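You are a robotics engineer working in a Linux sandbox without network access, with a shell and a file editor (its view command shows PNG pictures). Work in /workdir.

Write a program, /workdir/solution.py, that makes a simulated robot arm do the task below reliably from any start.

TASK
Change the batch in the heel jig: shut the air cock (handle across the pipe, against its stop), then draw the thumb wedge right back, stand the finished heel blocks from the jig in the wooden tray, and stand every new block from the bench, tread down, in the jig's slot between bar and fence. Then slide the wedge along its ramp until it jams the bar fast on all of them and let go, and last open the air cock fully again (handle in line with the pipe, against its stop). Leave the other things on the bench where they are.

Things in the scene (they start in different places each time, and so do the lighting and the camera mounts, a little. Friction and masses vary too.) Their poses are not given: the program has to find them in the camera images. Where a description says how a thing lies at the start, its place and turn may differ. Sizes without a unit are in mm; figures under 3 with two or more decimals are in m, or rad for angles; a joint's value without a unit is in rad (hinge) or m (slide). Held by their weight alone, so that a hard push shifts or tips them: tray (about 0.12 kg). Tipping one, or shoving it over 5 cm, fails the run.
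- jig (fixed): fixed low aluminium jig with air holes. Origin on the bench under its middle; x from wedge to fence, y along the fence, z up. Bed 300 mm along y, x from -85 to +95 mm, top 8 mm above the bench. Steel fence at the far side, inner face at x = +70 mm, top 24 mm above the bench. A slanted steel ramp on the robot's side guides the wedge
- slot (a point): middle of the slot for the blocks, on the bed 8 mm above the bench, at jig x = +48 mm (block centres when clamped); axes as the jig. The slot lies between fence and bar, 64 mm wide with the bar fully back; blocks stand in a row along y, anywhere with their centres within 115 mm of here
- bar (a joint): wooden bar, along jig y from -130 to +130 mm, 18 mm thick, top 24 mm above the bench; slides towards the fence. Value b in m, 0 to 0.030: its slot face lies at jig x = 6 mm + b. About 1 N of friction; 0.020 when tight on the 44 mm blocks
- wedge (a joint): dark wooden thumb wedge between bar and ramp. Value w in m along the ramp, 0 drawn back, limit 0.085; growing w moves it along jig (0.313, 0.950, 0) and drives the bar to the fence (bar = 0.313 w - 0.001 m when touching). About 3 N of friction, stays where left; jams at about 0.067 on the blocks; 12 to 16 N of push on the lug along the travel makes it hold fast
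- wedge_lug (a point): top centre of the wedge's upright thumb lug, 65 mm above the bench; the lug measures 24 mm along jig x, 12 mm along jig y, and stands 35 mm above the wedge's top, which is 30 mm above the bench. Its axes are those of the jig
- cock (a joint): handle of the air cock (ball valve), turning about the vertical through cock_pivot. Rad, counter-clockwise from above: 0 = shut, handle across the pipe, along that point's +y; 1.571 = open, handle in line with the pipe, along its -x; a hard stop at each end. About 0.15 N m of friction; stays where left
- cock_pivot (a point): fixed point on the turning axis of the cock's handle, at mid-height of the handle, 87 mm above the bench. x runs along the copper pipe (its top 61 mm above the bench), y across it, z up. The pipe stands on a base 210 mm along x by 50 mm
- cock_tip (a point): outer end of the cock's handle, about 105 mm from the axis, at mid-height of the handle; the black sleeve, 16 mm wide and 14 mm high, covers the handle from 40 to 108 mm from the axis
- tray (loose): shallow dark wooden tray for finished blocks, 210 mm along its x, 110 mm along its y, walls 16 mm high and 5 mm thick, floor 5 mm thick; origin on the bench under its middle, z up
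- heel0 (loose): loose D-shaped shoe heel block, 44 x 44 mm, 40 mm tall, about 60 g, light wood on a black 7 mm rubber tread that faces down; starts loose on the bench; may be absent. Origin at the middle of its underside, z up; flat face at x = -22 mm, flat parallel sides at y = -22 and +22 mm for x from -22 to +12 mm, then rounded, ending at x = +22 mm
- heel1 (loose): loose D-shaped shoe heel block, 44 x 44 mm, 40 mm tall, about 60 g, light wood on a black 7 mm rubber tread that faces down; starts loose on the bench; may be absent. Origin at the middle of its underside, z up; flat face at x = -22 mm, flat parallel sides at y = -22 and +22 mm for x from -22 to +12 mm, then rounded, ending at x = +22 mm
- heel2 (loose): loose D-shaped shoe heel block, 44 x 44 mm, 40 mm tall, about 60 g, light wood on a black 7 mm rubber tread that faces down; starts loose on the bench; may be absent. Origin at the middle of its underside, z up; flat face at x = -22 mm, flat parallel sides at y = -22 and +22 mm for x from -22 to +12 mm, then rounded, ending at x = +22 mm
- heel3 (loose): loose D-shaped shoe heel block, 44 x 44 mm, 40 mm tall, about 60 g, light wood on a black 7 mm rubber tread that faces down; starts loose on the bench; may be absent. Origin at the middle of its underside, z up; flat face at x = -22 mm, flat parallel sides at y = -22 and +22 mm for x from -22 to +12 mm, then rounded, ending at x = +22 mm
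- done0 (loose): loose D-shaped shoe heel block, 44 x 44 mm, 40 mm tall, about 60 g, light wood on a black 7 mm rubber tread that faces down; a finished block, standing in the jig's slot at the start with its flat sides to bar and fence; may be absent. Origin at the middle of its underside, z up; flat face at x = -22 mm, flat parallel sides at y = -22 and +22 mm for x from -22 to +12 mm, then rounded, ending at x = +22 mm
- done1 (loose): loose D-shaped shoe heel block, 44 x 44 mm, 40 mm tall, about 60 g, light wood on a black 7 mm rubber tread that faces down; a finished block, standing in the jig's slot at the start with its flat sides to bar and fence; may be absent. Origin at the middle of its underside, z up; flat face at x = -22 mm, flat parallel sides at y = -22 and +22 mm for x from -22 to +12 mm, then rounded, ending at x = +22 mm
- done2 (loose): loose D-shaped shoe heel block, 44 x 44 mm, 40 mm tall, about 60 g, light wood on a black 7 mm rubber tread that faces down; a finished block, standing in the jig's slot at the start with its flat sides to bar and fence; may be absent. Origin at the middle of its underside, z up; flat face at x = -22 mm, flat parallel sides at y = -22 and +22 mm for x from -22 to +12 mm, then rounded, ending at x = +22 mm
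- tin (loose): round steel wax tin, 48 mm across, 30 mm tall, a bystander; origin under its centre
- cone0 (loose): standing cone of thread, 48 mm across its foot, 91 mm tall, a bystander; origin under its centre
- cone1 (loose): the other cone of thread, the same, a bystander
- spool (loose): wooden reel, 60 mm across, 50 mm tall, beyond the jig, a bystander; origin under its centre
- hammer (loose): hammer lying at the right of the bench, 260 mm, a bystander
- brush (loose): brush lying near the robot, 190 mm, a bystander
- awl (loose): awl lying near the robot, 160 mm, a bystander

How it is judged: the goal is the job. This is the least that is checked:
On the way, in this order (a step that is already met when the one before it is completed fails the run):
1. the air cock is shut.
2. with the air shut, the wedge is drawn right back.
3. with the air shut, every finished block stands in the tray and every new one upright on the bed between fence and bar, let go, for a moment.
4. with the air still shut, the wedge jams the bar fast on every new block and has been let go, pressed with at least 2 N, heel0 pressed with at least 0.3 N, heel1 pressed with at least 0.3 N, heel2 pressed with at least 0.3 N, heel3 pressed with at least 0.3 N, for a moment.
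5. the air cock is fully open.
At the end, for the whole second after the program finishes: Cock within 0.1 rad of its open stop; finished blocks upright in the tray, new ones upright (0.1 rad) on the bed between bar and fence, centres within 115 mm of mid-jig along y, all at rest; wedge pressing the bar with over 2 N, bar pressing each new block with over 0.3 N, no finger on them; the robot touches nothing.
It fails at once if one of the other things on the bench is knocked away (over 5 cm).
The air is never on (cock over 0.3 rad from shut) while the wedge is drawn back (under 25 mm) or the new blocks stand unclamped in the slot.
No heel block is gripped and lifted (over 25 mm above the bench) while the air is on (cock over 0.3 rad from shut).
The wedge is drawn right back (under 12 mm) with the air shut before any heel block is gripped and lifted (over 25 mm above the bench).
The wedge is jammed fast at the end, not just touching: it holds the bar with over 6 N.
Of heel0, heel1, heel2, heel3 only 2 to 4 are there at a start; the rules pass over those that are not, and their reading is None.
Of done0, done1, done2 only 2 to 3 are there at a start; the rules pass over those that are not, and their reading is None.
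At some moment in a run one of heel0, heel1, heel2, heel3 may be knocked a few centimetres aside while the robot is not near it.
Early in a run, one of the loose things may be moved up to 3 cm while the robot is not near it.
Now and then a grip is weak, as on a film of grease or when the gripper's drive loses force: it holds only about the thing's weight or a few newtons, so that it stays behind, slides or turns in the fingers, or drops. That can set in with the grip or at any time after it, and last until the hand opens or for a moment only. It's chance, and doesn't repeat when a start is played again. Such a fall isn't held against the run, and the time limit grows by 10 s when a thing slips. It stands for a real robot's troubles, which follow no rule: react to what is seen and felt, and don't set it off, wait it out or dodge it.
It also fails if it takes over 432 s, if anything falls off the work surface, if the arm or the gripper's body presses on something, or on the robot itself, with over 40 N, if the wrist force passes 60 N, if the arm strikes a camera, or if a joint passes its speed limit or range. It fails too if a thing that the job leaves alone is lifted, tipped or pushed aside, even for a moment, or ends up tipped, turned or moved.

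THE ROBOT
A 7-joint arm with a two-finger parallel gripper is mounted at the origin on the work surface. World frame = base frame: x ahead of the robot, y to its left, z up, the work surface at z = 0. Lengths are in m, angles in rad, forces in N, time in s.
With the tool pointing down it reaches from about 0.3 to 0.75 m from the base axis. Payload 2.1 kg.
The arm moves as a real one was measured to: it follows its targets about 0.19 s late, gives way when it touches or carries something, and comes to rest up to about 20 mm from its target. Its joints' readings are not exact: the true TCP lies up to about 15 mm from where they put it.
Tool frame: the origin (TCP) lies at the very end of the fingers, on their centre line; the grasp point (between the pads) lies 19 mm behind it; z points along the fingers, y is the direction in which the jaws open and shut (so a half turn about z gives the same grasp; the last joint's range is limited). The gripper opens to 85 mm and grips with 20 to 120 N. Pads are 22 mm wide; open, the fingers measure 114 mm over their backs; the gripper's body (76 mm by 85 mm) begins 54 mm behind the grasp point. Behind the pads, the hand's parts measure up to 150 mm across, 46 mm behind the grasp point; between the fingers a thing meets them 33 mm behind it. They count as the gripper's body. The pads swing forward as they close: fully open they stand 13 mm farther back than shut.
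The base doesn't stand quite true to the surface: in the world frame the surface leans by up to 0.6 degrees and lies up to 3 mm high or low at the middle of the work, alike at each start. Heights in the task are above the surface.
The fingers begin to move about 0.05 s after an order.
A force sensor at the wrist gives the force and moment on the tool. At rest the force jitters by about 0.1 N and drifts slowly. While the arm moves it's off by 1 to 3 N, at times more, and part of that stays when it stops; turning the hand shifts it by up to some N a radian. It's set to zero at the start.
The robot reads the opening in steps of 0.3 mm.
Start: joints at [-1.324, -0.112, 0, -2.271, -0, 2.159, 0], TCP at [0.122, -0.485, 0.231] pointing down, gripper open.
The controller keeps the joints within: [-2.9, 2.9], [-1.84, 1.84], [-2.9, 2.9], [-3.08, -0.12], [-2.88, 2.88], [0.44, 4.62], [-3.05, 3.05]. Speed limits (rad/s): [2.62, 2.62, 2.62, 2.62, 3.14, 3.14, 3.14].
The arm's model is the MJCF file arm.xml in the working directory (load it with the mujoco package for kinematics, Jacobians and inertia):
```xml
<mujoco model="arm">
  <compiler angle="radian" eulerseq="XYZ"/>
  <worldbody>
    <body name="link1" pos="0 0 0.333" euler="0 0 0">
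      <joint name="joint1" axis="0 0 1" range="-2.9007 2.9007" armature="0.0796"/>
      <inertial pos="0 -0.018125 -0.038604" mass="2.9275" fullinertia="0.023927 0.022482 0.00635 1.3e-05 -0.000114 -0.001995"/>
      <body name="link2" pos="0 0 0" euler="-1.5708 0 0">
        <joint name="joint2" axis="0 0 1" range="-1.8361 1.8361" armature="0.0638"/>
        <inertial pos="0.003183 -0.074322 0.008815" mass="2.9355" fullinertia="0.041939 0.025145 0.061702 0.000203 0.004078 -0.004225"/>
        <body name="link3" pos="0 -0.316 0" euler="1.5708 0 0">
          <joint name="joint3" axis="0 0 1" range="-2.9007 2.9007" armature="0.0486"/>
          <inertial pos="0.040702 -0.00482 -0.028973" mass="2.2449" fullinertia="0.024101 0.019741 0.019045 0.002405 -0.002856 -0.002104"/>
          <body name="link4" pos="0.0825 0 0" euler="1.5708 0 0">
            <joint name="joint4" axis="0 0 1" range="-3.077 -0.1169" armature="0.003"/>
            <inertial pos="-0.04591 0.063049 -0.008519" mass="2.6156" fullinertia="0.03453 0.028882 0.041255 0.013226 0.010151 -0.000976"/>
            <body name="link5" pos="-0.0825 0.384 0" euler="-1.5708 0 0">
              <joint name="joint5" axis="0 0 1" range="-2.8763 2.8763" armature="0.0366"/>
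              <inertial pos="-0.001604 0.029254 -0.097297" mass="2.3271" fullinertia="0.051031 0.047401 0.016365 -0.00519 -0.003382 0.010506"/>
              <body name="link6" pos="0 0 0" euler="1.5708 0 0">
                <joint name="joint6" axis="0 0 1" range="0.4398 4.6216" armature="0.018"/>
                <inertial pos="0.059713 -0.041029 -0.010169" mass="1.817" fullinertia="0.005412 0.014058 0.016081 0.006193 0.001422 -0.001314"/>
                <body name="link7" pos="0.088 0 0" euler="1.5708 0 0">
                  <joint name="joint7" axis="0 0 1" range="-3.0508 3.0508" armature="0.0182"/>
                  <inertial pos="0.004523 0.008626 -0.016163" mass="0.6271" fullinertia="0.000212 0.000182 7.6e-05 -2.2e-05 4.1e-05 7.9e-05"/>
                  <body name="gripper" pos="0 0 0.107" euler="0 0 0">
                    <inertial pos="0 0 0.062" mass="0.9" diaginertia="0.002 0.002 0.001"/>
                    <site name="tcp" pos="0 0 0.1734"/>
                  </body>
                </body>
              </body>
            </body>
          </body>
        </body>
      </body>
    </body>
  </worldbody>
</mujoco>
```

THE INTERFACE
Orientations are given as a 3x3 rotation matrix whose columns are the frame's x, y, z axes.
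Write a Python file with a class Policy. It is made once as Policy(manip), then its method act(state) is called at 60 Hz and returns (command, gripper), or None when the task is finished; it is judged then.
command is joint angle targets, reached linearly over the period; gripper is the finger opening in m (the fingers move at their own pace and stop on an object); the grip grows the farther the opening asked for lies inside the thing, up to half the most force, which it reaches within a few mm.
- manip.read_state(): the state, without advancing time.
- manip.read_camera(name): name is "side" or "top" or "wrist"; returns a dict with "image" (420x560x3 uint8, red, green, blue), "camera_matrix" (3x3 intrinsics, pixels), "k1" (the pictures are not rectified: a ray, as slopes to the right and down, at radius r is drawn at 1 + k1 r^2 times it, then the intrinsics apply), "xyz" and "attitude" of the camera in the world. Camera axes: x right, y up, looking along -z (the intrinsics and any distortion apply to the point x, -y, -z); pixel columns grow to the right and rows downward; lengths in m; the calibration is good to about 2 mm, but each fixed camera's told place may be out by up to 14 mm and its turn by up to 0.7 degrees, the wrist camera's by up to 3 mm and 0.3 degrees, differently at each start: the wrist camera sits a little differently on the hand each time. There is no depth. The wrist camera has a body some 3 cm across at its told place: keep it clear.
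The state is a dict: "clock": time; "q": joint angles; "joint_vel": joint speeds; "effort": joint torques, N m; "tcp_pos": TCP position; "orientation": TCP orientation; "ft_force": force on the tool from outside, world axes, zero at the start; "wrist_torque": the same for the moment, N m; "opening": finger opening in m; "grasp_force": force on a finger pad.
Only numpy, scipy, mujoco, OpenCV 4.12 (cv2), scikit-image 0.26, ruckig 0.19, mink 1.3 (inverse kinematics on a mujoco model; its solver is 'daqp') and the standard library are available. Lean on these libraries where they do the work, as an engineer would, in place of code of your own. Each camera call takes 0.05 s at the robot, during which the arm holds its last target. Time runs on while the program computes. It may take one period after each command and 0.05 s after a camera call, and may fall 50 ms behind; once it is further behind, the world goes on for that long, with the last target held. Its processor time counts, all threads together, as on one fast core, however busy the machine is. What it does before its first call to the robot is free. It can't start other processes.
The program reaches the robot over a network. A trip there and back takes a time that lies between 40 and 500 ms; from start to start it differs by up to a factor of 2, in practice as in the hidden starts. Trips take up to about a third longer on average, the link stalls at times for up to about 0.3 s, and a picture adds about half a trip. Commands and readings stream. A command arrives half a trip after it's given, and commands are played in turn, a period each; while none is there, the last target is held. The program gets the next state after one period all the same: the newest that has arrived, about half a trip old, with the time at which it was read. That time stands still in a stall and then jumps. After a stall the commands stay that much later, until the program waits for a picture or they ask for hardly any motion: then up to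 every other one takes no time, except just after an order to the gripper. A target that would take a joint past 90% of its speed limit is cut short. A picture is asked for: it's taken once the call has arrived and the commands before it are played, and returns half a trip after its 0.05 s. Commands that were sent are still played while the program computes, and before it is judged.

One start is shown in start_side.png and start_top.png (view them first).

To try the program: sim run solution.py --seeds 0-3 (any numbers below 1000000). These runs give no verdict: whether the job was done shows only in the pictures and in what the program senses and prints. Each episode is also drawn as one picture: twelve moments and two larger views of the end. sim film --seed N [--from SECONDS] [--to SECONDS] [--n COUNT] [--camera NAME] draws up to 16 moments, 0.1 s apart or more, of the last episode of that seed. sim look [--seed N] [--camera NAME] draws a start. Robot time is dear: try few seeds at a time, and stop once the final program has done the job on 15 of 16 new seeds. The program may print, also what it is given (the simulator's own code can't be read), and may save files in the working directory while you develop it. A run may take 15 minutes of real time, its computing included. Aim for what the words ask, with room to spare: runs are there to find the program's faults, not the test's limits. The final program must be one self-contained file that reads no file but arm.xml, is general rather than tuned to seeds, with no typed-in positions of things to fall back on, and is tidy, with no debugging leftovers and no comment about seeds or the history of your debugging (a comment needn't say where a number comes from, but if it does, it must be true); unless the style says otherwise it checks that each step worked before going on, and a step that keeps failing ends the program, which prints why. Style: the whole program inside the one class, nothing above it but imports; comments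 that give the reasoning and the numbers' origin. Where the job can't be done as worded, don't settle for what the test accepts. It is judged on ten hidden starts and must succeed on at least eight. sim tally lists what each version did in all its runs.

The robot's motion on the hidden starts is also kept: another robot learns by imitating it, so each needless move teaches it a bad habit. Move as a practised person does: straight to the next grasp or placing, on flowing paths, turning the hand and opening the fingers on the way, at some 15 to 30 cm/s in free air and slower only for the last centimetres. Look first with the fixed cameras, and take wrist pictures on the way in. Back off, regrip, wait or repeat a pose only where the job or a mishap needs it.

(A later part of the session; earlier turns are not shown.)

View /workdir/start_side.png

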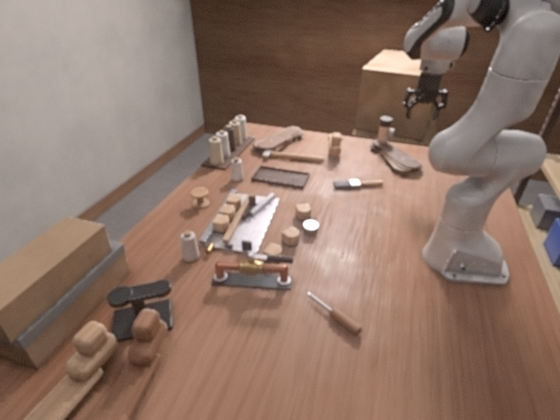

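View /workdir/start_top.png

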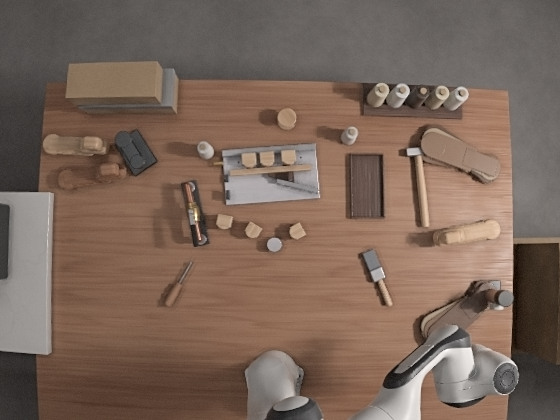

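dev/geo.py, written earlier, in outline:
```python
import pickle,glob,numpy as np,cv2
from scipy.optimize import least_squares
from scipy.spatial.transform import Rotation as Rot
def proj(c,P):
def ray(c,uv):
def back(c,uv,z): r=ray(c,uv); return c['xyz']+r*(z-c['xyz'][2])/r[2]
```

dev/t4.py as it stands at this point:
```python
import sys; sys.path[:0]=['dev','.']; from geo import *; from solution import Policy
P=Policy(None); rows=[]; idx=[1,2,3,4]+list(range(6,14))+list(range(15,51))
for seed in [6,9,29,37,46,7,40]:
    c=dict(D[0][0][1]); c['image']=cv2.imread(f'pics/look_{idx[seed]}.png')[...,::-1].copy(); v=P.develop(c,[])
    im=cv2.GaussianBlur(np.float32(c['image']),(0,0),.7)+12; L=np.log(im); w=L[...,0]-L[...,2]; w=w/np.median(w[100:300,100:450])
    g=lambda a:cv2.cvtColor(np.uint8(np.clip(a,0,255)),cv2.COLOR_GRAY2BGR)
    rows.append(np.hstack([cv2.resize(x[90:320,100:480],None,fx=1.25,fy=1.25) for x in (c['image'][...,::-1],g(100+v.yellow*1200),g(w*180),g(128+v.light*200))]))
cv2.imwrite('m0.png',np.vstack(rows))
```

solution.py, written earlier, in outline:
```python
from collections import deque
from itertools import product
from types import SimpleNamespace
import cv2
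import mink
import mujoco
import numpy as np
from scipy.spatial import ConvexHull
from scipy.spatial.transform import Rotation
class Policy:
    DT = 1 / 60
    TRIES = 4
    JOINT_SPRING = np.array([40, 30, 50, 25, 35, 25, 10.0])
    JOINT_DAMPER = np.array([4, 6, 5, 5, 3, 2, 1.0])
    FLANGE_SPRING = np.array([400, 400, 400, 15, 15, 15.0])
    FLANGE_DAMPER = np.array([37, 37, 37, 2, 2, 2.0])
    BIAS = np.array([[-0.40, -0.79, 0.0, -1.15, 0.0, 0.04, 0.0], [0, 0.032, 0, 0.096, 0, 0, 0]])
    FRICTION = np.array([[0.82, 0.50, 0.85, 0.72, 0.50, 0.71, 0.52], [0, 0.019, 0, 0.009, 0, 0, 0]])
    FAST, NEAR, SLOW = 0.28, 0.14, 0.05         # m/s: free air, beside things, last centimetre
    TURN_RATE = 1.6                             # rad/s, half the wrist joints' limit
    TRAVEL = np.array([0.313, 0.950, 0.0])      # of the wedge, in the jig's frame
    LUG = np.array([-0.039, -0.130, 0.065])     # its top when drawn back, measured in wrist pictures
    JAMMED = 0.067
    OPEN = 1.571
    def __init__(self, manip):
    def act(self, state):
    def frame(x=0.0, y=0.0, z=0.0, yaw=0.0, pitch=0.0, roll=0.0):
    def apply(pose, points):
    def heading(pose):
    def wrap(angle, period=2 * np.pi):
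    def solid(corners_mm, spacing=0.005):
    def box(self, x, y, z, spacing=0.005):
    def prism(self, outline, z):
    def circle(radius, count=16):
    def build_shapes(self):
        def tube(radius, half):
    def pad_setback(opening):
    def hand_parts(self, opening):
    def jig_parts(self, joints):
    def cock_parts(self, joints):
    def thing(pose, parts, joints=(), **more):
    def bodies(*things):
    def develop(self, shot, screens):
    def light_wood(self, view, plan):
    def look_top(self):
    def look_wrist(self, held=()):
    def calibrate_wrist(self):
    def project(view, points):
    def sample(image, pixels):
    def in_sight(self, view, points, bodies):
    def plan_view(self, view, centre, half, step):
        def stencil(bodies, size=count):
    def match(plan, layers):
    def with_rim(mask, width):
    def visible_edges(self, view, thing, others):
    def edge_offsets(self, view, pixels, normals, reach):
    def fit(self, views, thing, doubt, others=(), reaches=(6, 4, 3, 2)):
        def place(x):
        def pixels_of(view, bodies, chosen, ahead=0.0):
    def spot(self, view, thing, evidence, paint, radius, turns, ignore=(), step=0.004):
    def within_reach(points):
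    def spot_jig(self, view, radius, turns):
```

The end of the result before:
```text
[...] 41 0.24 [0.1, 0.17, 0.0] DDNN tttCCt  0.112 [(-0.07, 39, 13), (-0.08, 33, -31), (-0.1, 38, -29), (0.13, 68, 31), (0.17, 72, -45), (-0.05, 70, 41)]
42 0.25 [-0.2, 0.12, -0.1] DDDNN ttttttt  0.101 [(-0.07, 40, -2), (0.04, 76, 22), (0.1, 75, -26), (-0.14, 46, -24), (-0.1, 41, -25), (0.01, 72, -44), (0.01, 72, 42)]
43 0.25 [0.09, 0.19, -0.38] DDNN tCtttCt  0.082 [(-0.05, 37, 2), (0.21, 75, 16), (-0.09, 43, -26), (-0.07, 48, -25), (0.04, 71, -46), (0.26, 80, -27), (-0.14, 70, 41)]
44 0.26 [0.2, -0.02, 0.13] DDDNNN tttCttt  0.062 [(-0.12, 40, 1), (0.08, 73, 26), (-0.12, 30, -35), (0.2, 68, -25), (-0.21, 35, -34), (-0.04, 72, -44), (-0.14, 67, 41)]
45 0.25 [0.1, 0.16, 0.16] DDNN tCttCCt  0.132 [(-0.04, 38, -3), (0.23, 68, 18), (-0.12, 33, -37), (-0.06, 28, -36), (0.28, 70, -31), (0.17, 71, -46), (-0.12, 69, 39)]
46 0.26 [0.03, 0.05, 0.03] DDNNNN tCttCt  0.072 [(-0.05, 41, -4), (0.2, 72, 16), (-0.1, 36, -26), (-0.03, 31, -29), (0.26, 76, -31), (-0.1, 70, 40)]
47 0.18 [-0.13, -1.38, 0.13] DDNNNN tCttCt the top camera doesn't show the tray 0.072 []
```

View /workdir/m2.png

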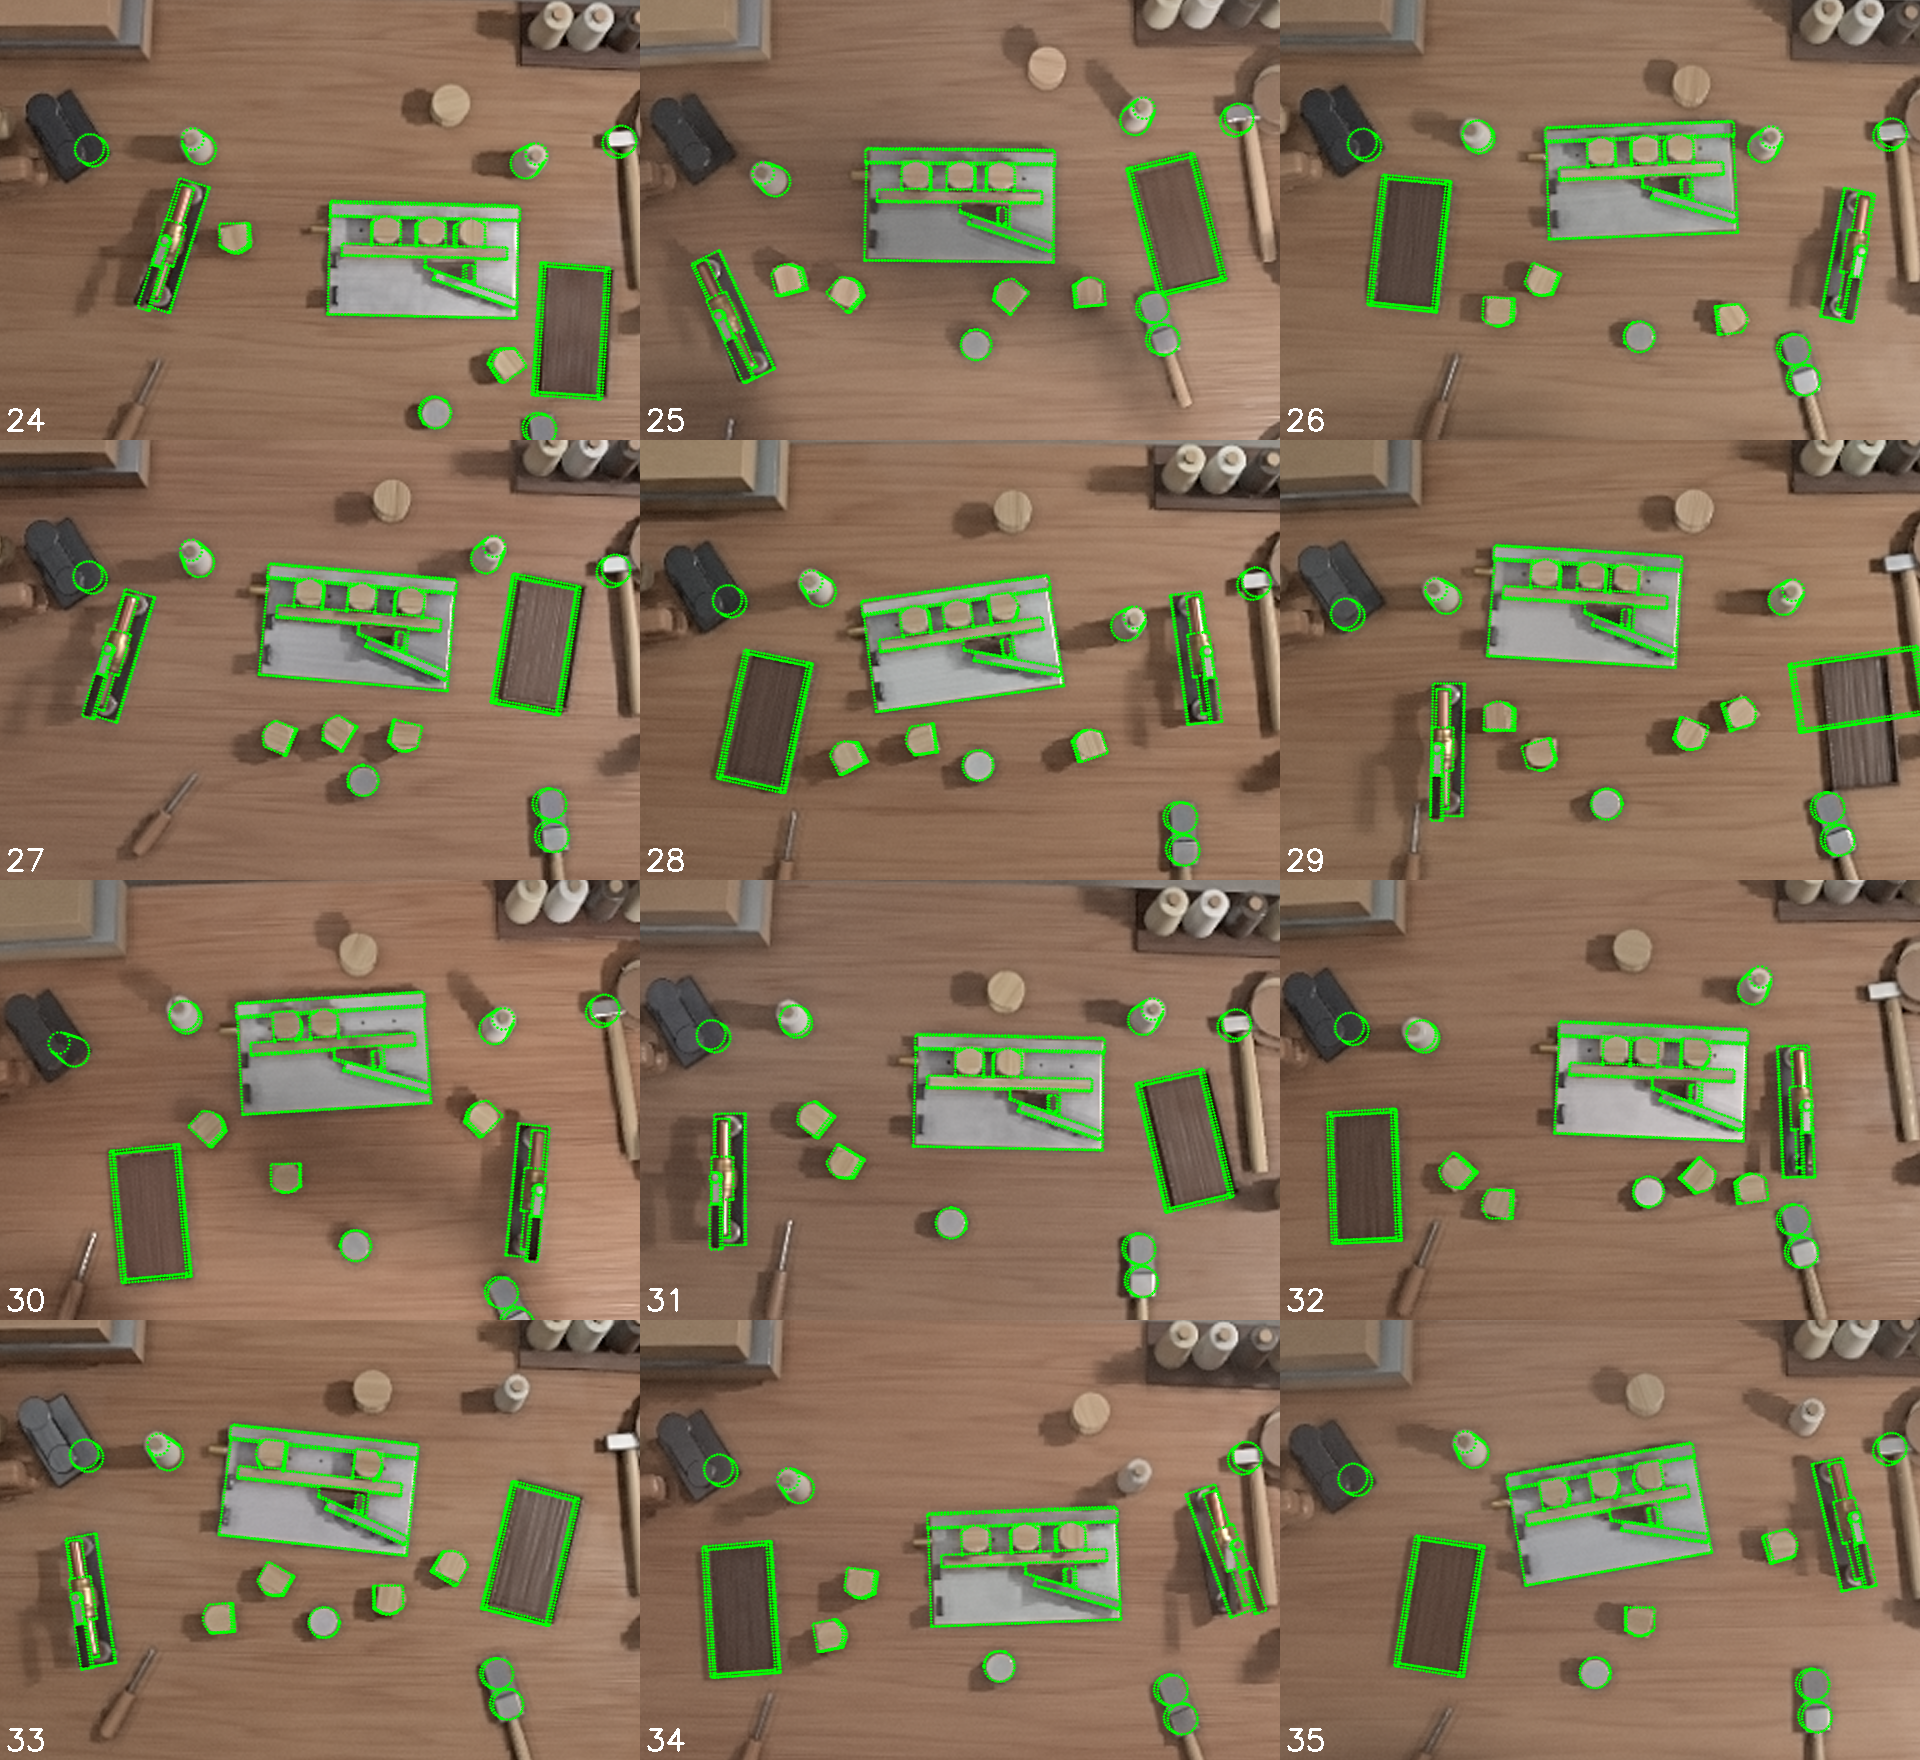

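```bash
cd /workdir; cat > dev/t4.py <<'EOF'
import sys; sys.path[:0]=['dev','.']; from geo import *; from solution import Policy
class M:
    def read_camera(s,n): return s.c
m=M(); P=Policy(m); idx=[1,2,3,4]+list(range(6,14))+list(range(15,51)); P.sc=[]
om=P.match
def mm(plan,layers):
    r=om(plan,layers)
    if layers[0][1].shape[0]==77: print(round(float(r.max()),2),plan.points[np.unravel_index(r.argmax(),r.shape)][:2],layers[0][1].dtype,(layers[0][1]>0).sum(),(layers[0][1]<0).sum())
    return r
P.match=mm
m.c=dict(D[0][0][1]); m.c['image']=cv2.imread(f'pics/look_{idx[29]}.png')[...,::-1].copy(); P.survey()
EOF
python dev/t4.py | tail -32
```

```text
0.27 [ 0.528 -0.396] float32 1527 520
0.28 [ 0.524 -0.396] float32 1530 524
0.25 [ 0.528 -0.4  ] float32 1527 522
0.24 [ 0.424 -0.428] float32 1534 516
0.23 [ 0.42  -0.428] float32 1528 510
0.21 [ 0.42  -0.432] float32 1537 512
0.19 [ 0.176 -0.564] float32 1525 501
0.18 [ 0.176 -0.564] float32 1507 483
0.16 [ 0.888 -0.472] float32 1506 488
0.17 [ 0.504 -0.36 ] float32 1503 488
0.17 [-0.008 -0.176] float32 1553 495
0.21 [ 0.856 -0.48 ] float32 1537 500
0.21 [ 0.852 -0.484] float32 1528 506
0.21 [ 0.852 -0.484] float32 1521 512
0.23 [ 0.468 -0.36 ] float32 1513 510
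0.25 [ 0.468 -0.364] float32 1537 512
0.27 [ 0.468 -0.368] float32 1515 510
0.24 [ 0.464 -0.36 ] float32 1521 511
0.23 [ 0.488 -0.464] float32 1527 506
0.22 [ 0.492 -0.464] float32 1536 500
0.18 [ 0.9   -0.316] float32 1550 495
0.21 [ 0.896 -0.316] float32 1506 489
0.23 [ 0.888 -0.32 ] float32 1503 487
0.24 [ 0.888 -0.32 ] float32 1493 483
0.24 [ 0.892 -0.316] float32 1516 498
0.23 [ 0.9   -0.304] float32 1534 512
0.24 [ 0.896 -0.308] float32 1532 510
0.23 [ 0.896 -0.304] float32 1529 514
0.24 [ 0.868 -0.54 ] float32 1532 522
0.23 [ 0.532 -0.396] float32 1531 524
0.26 [ 0.536 -0.396] float32 1528 520
```

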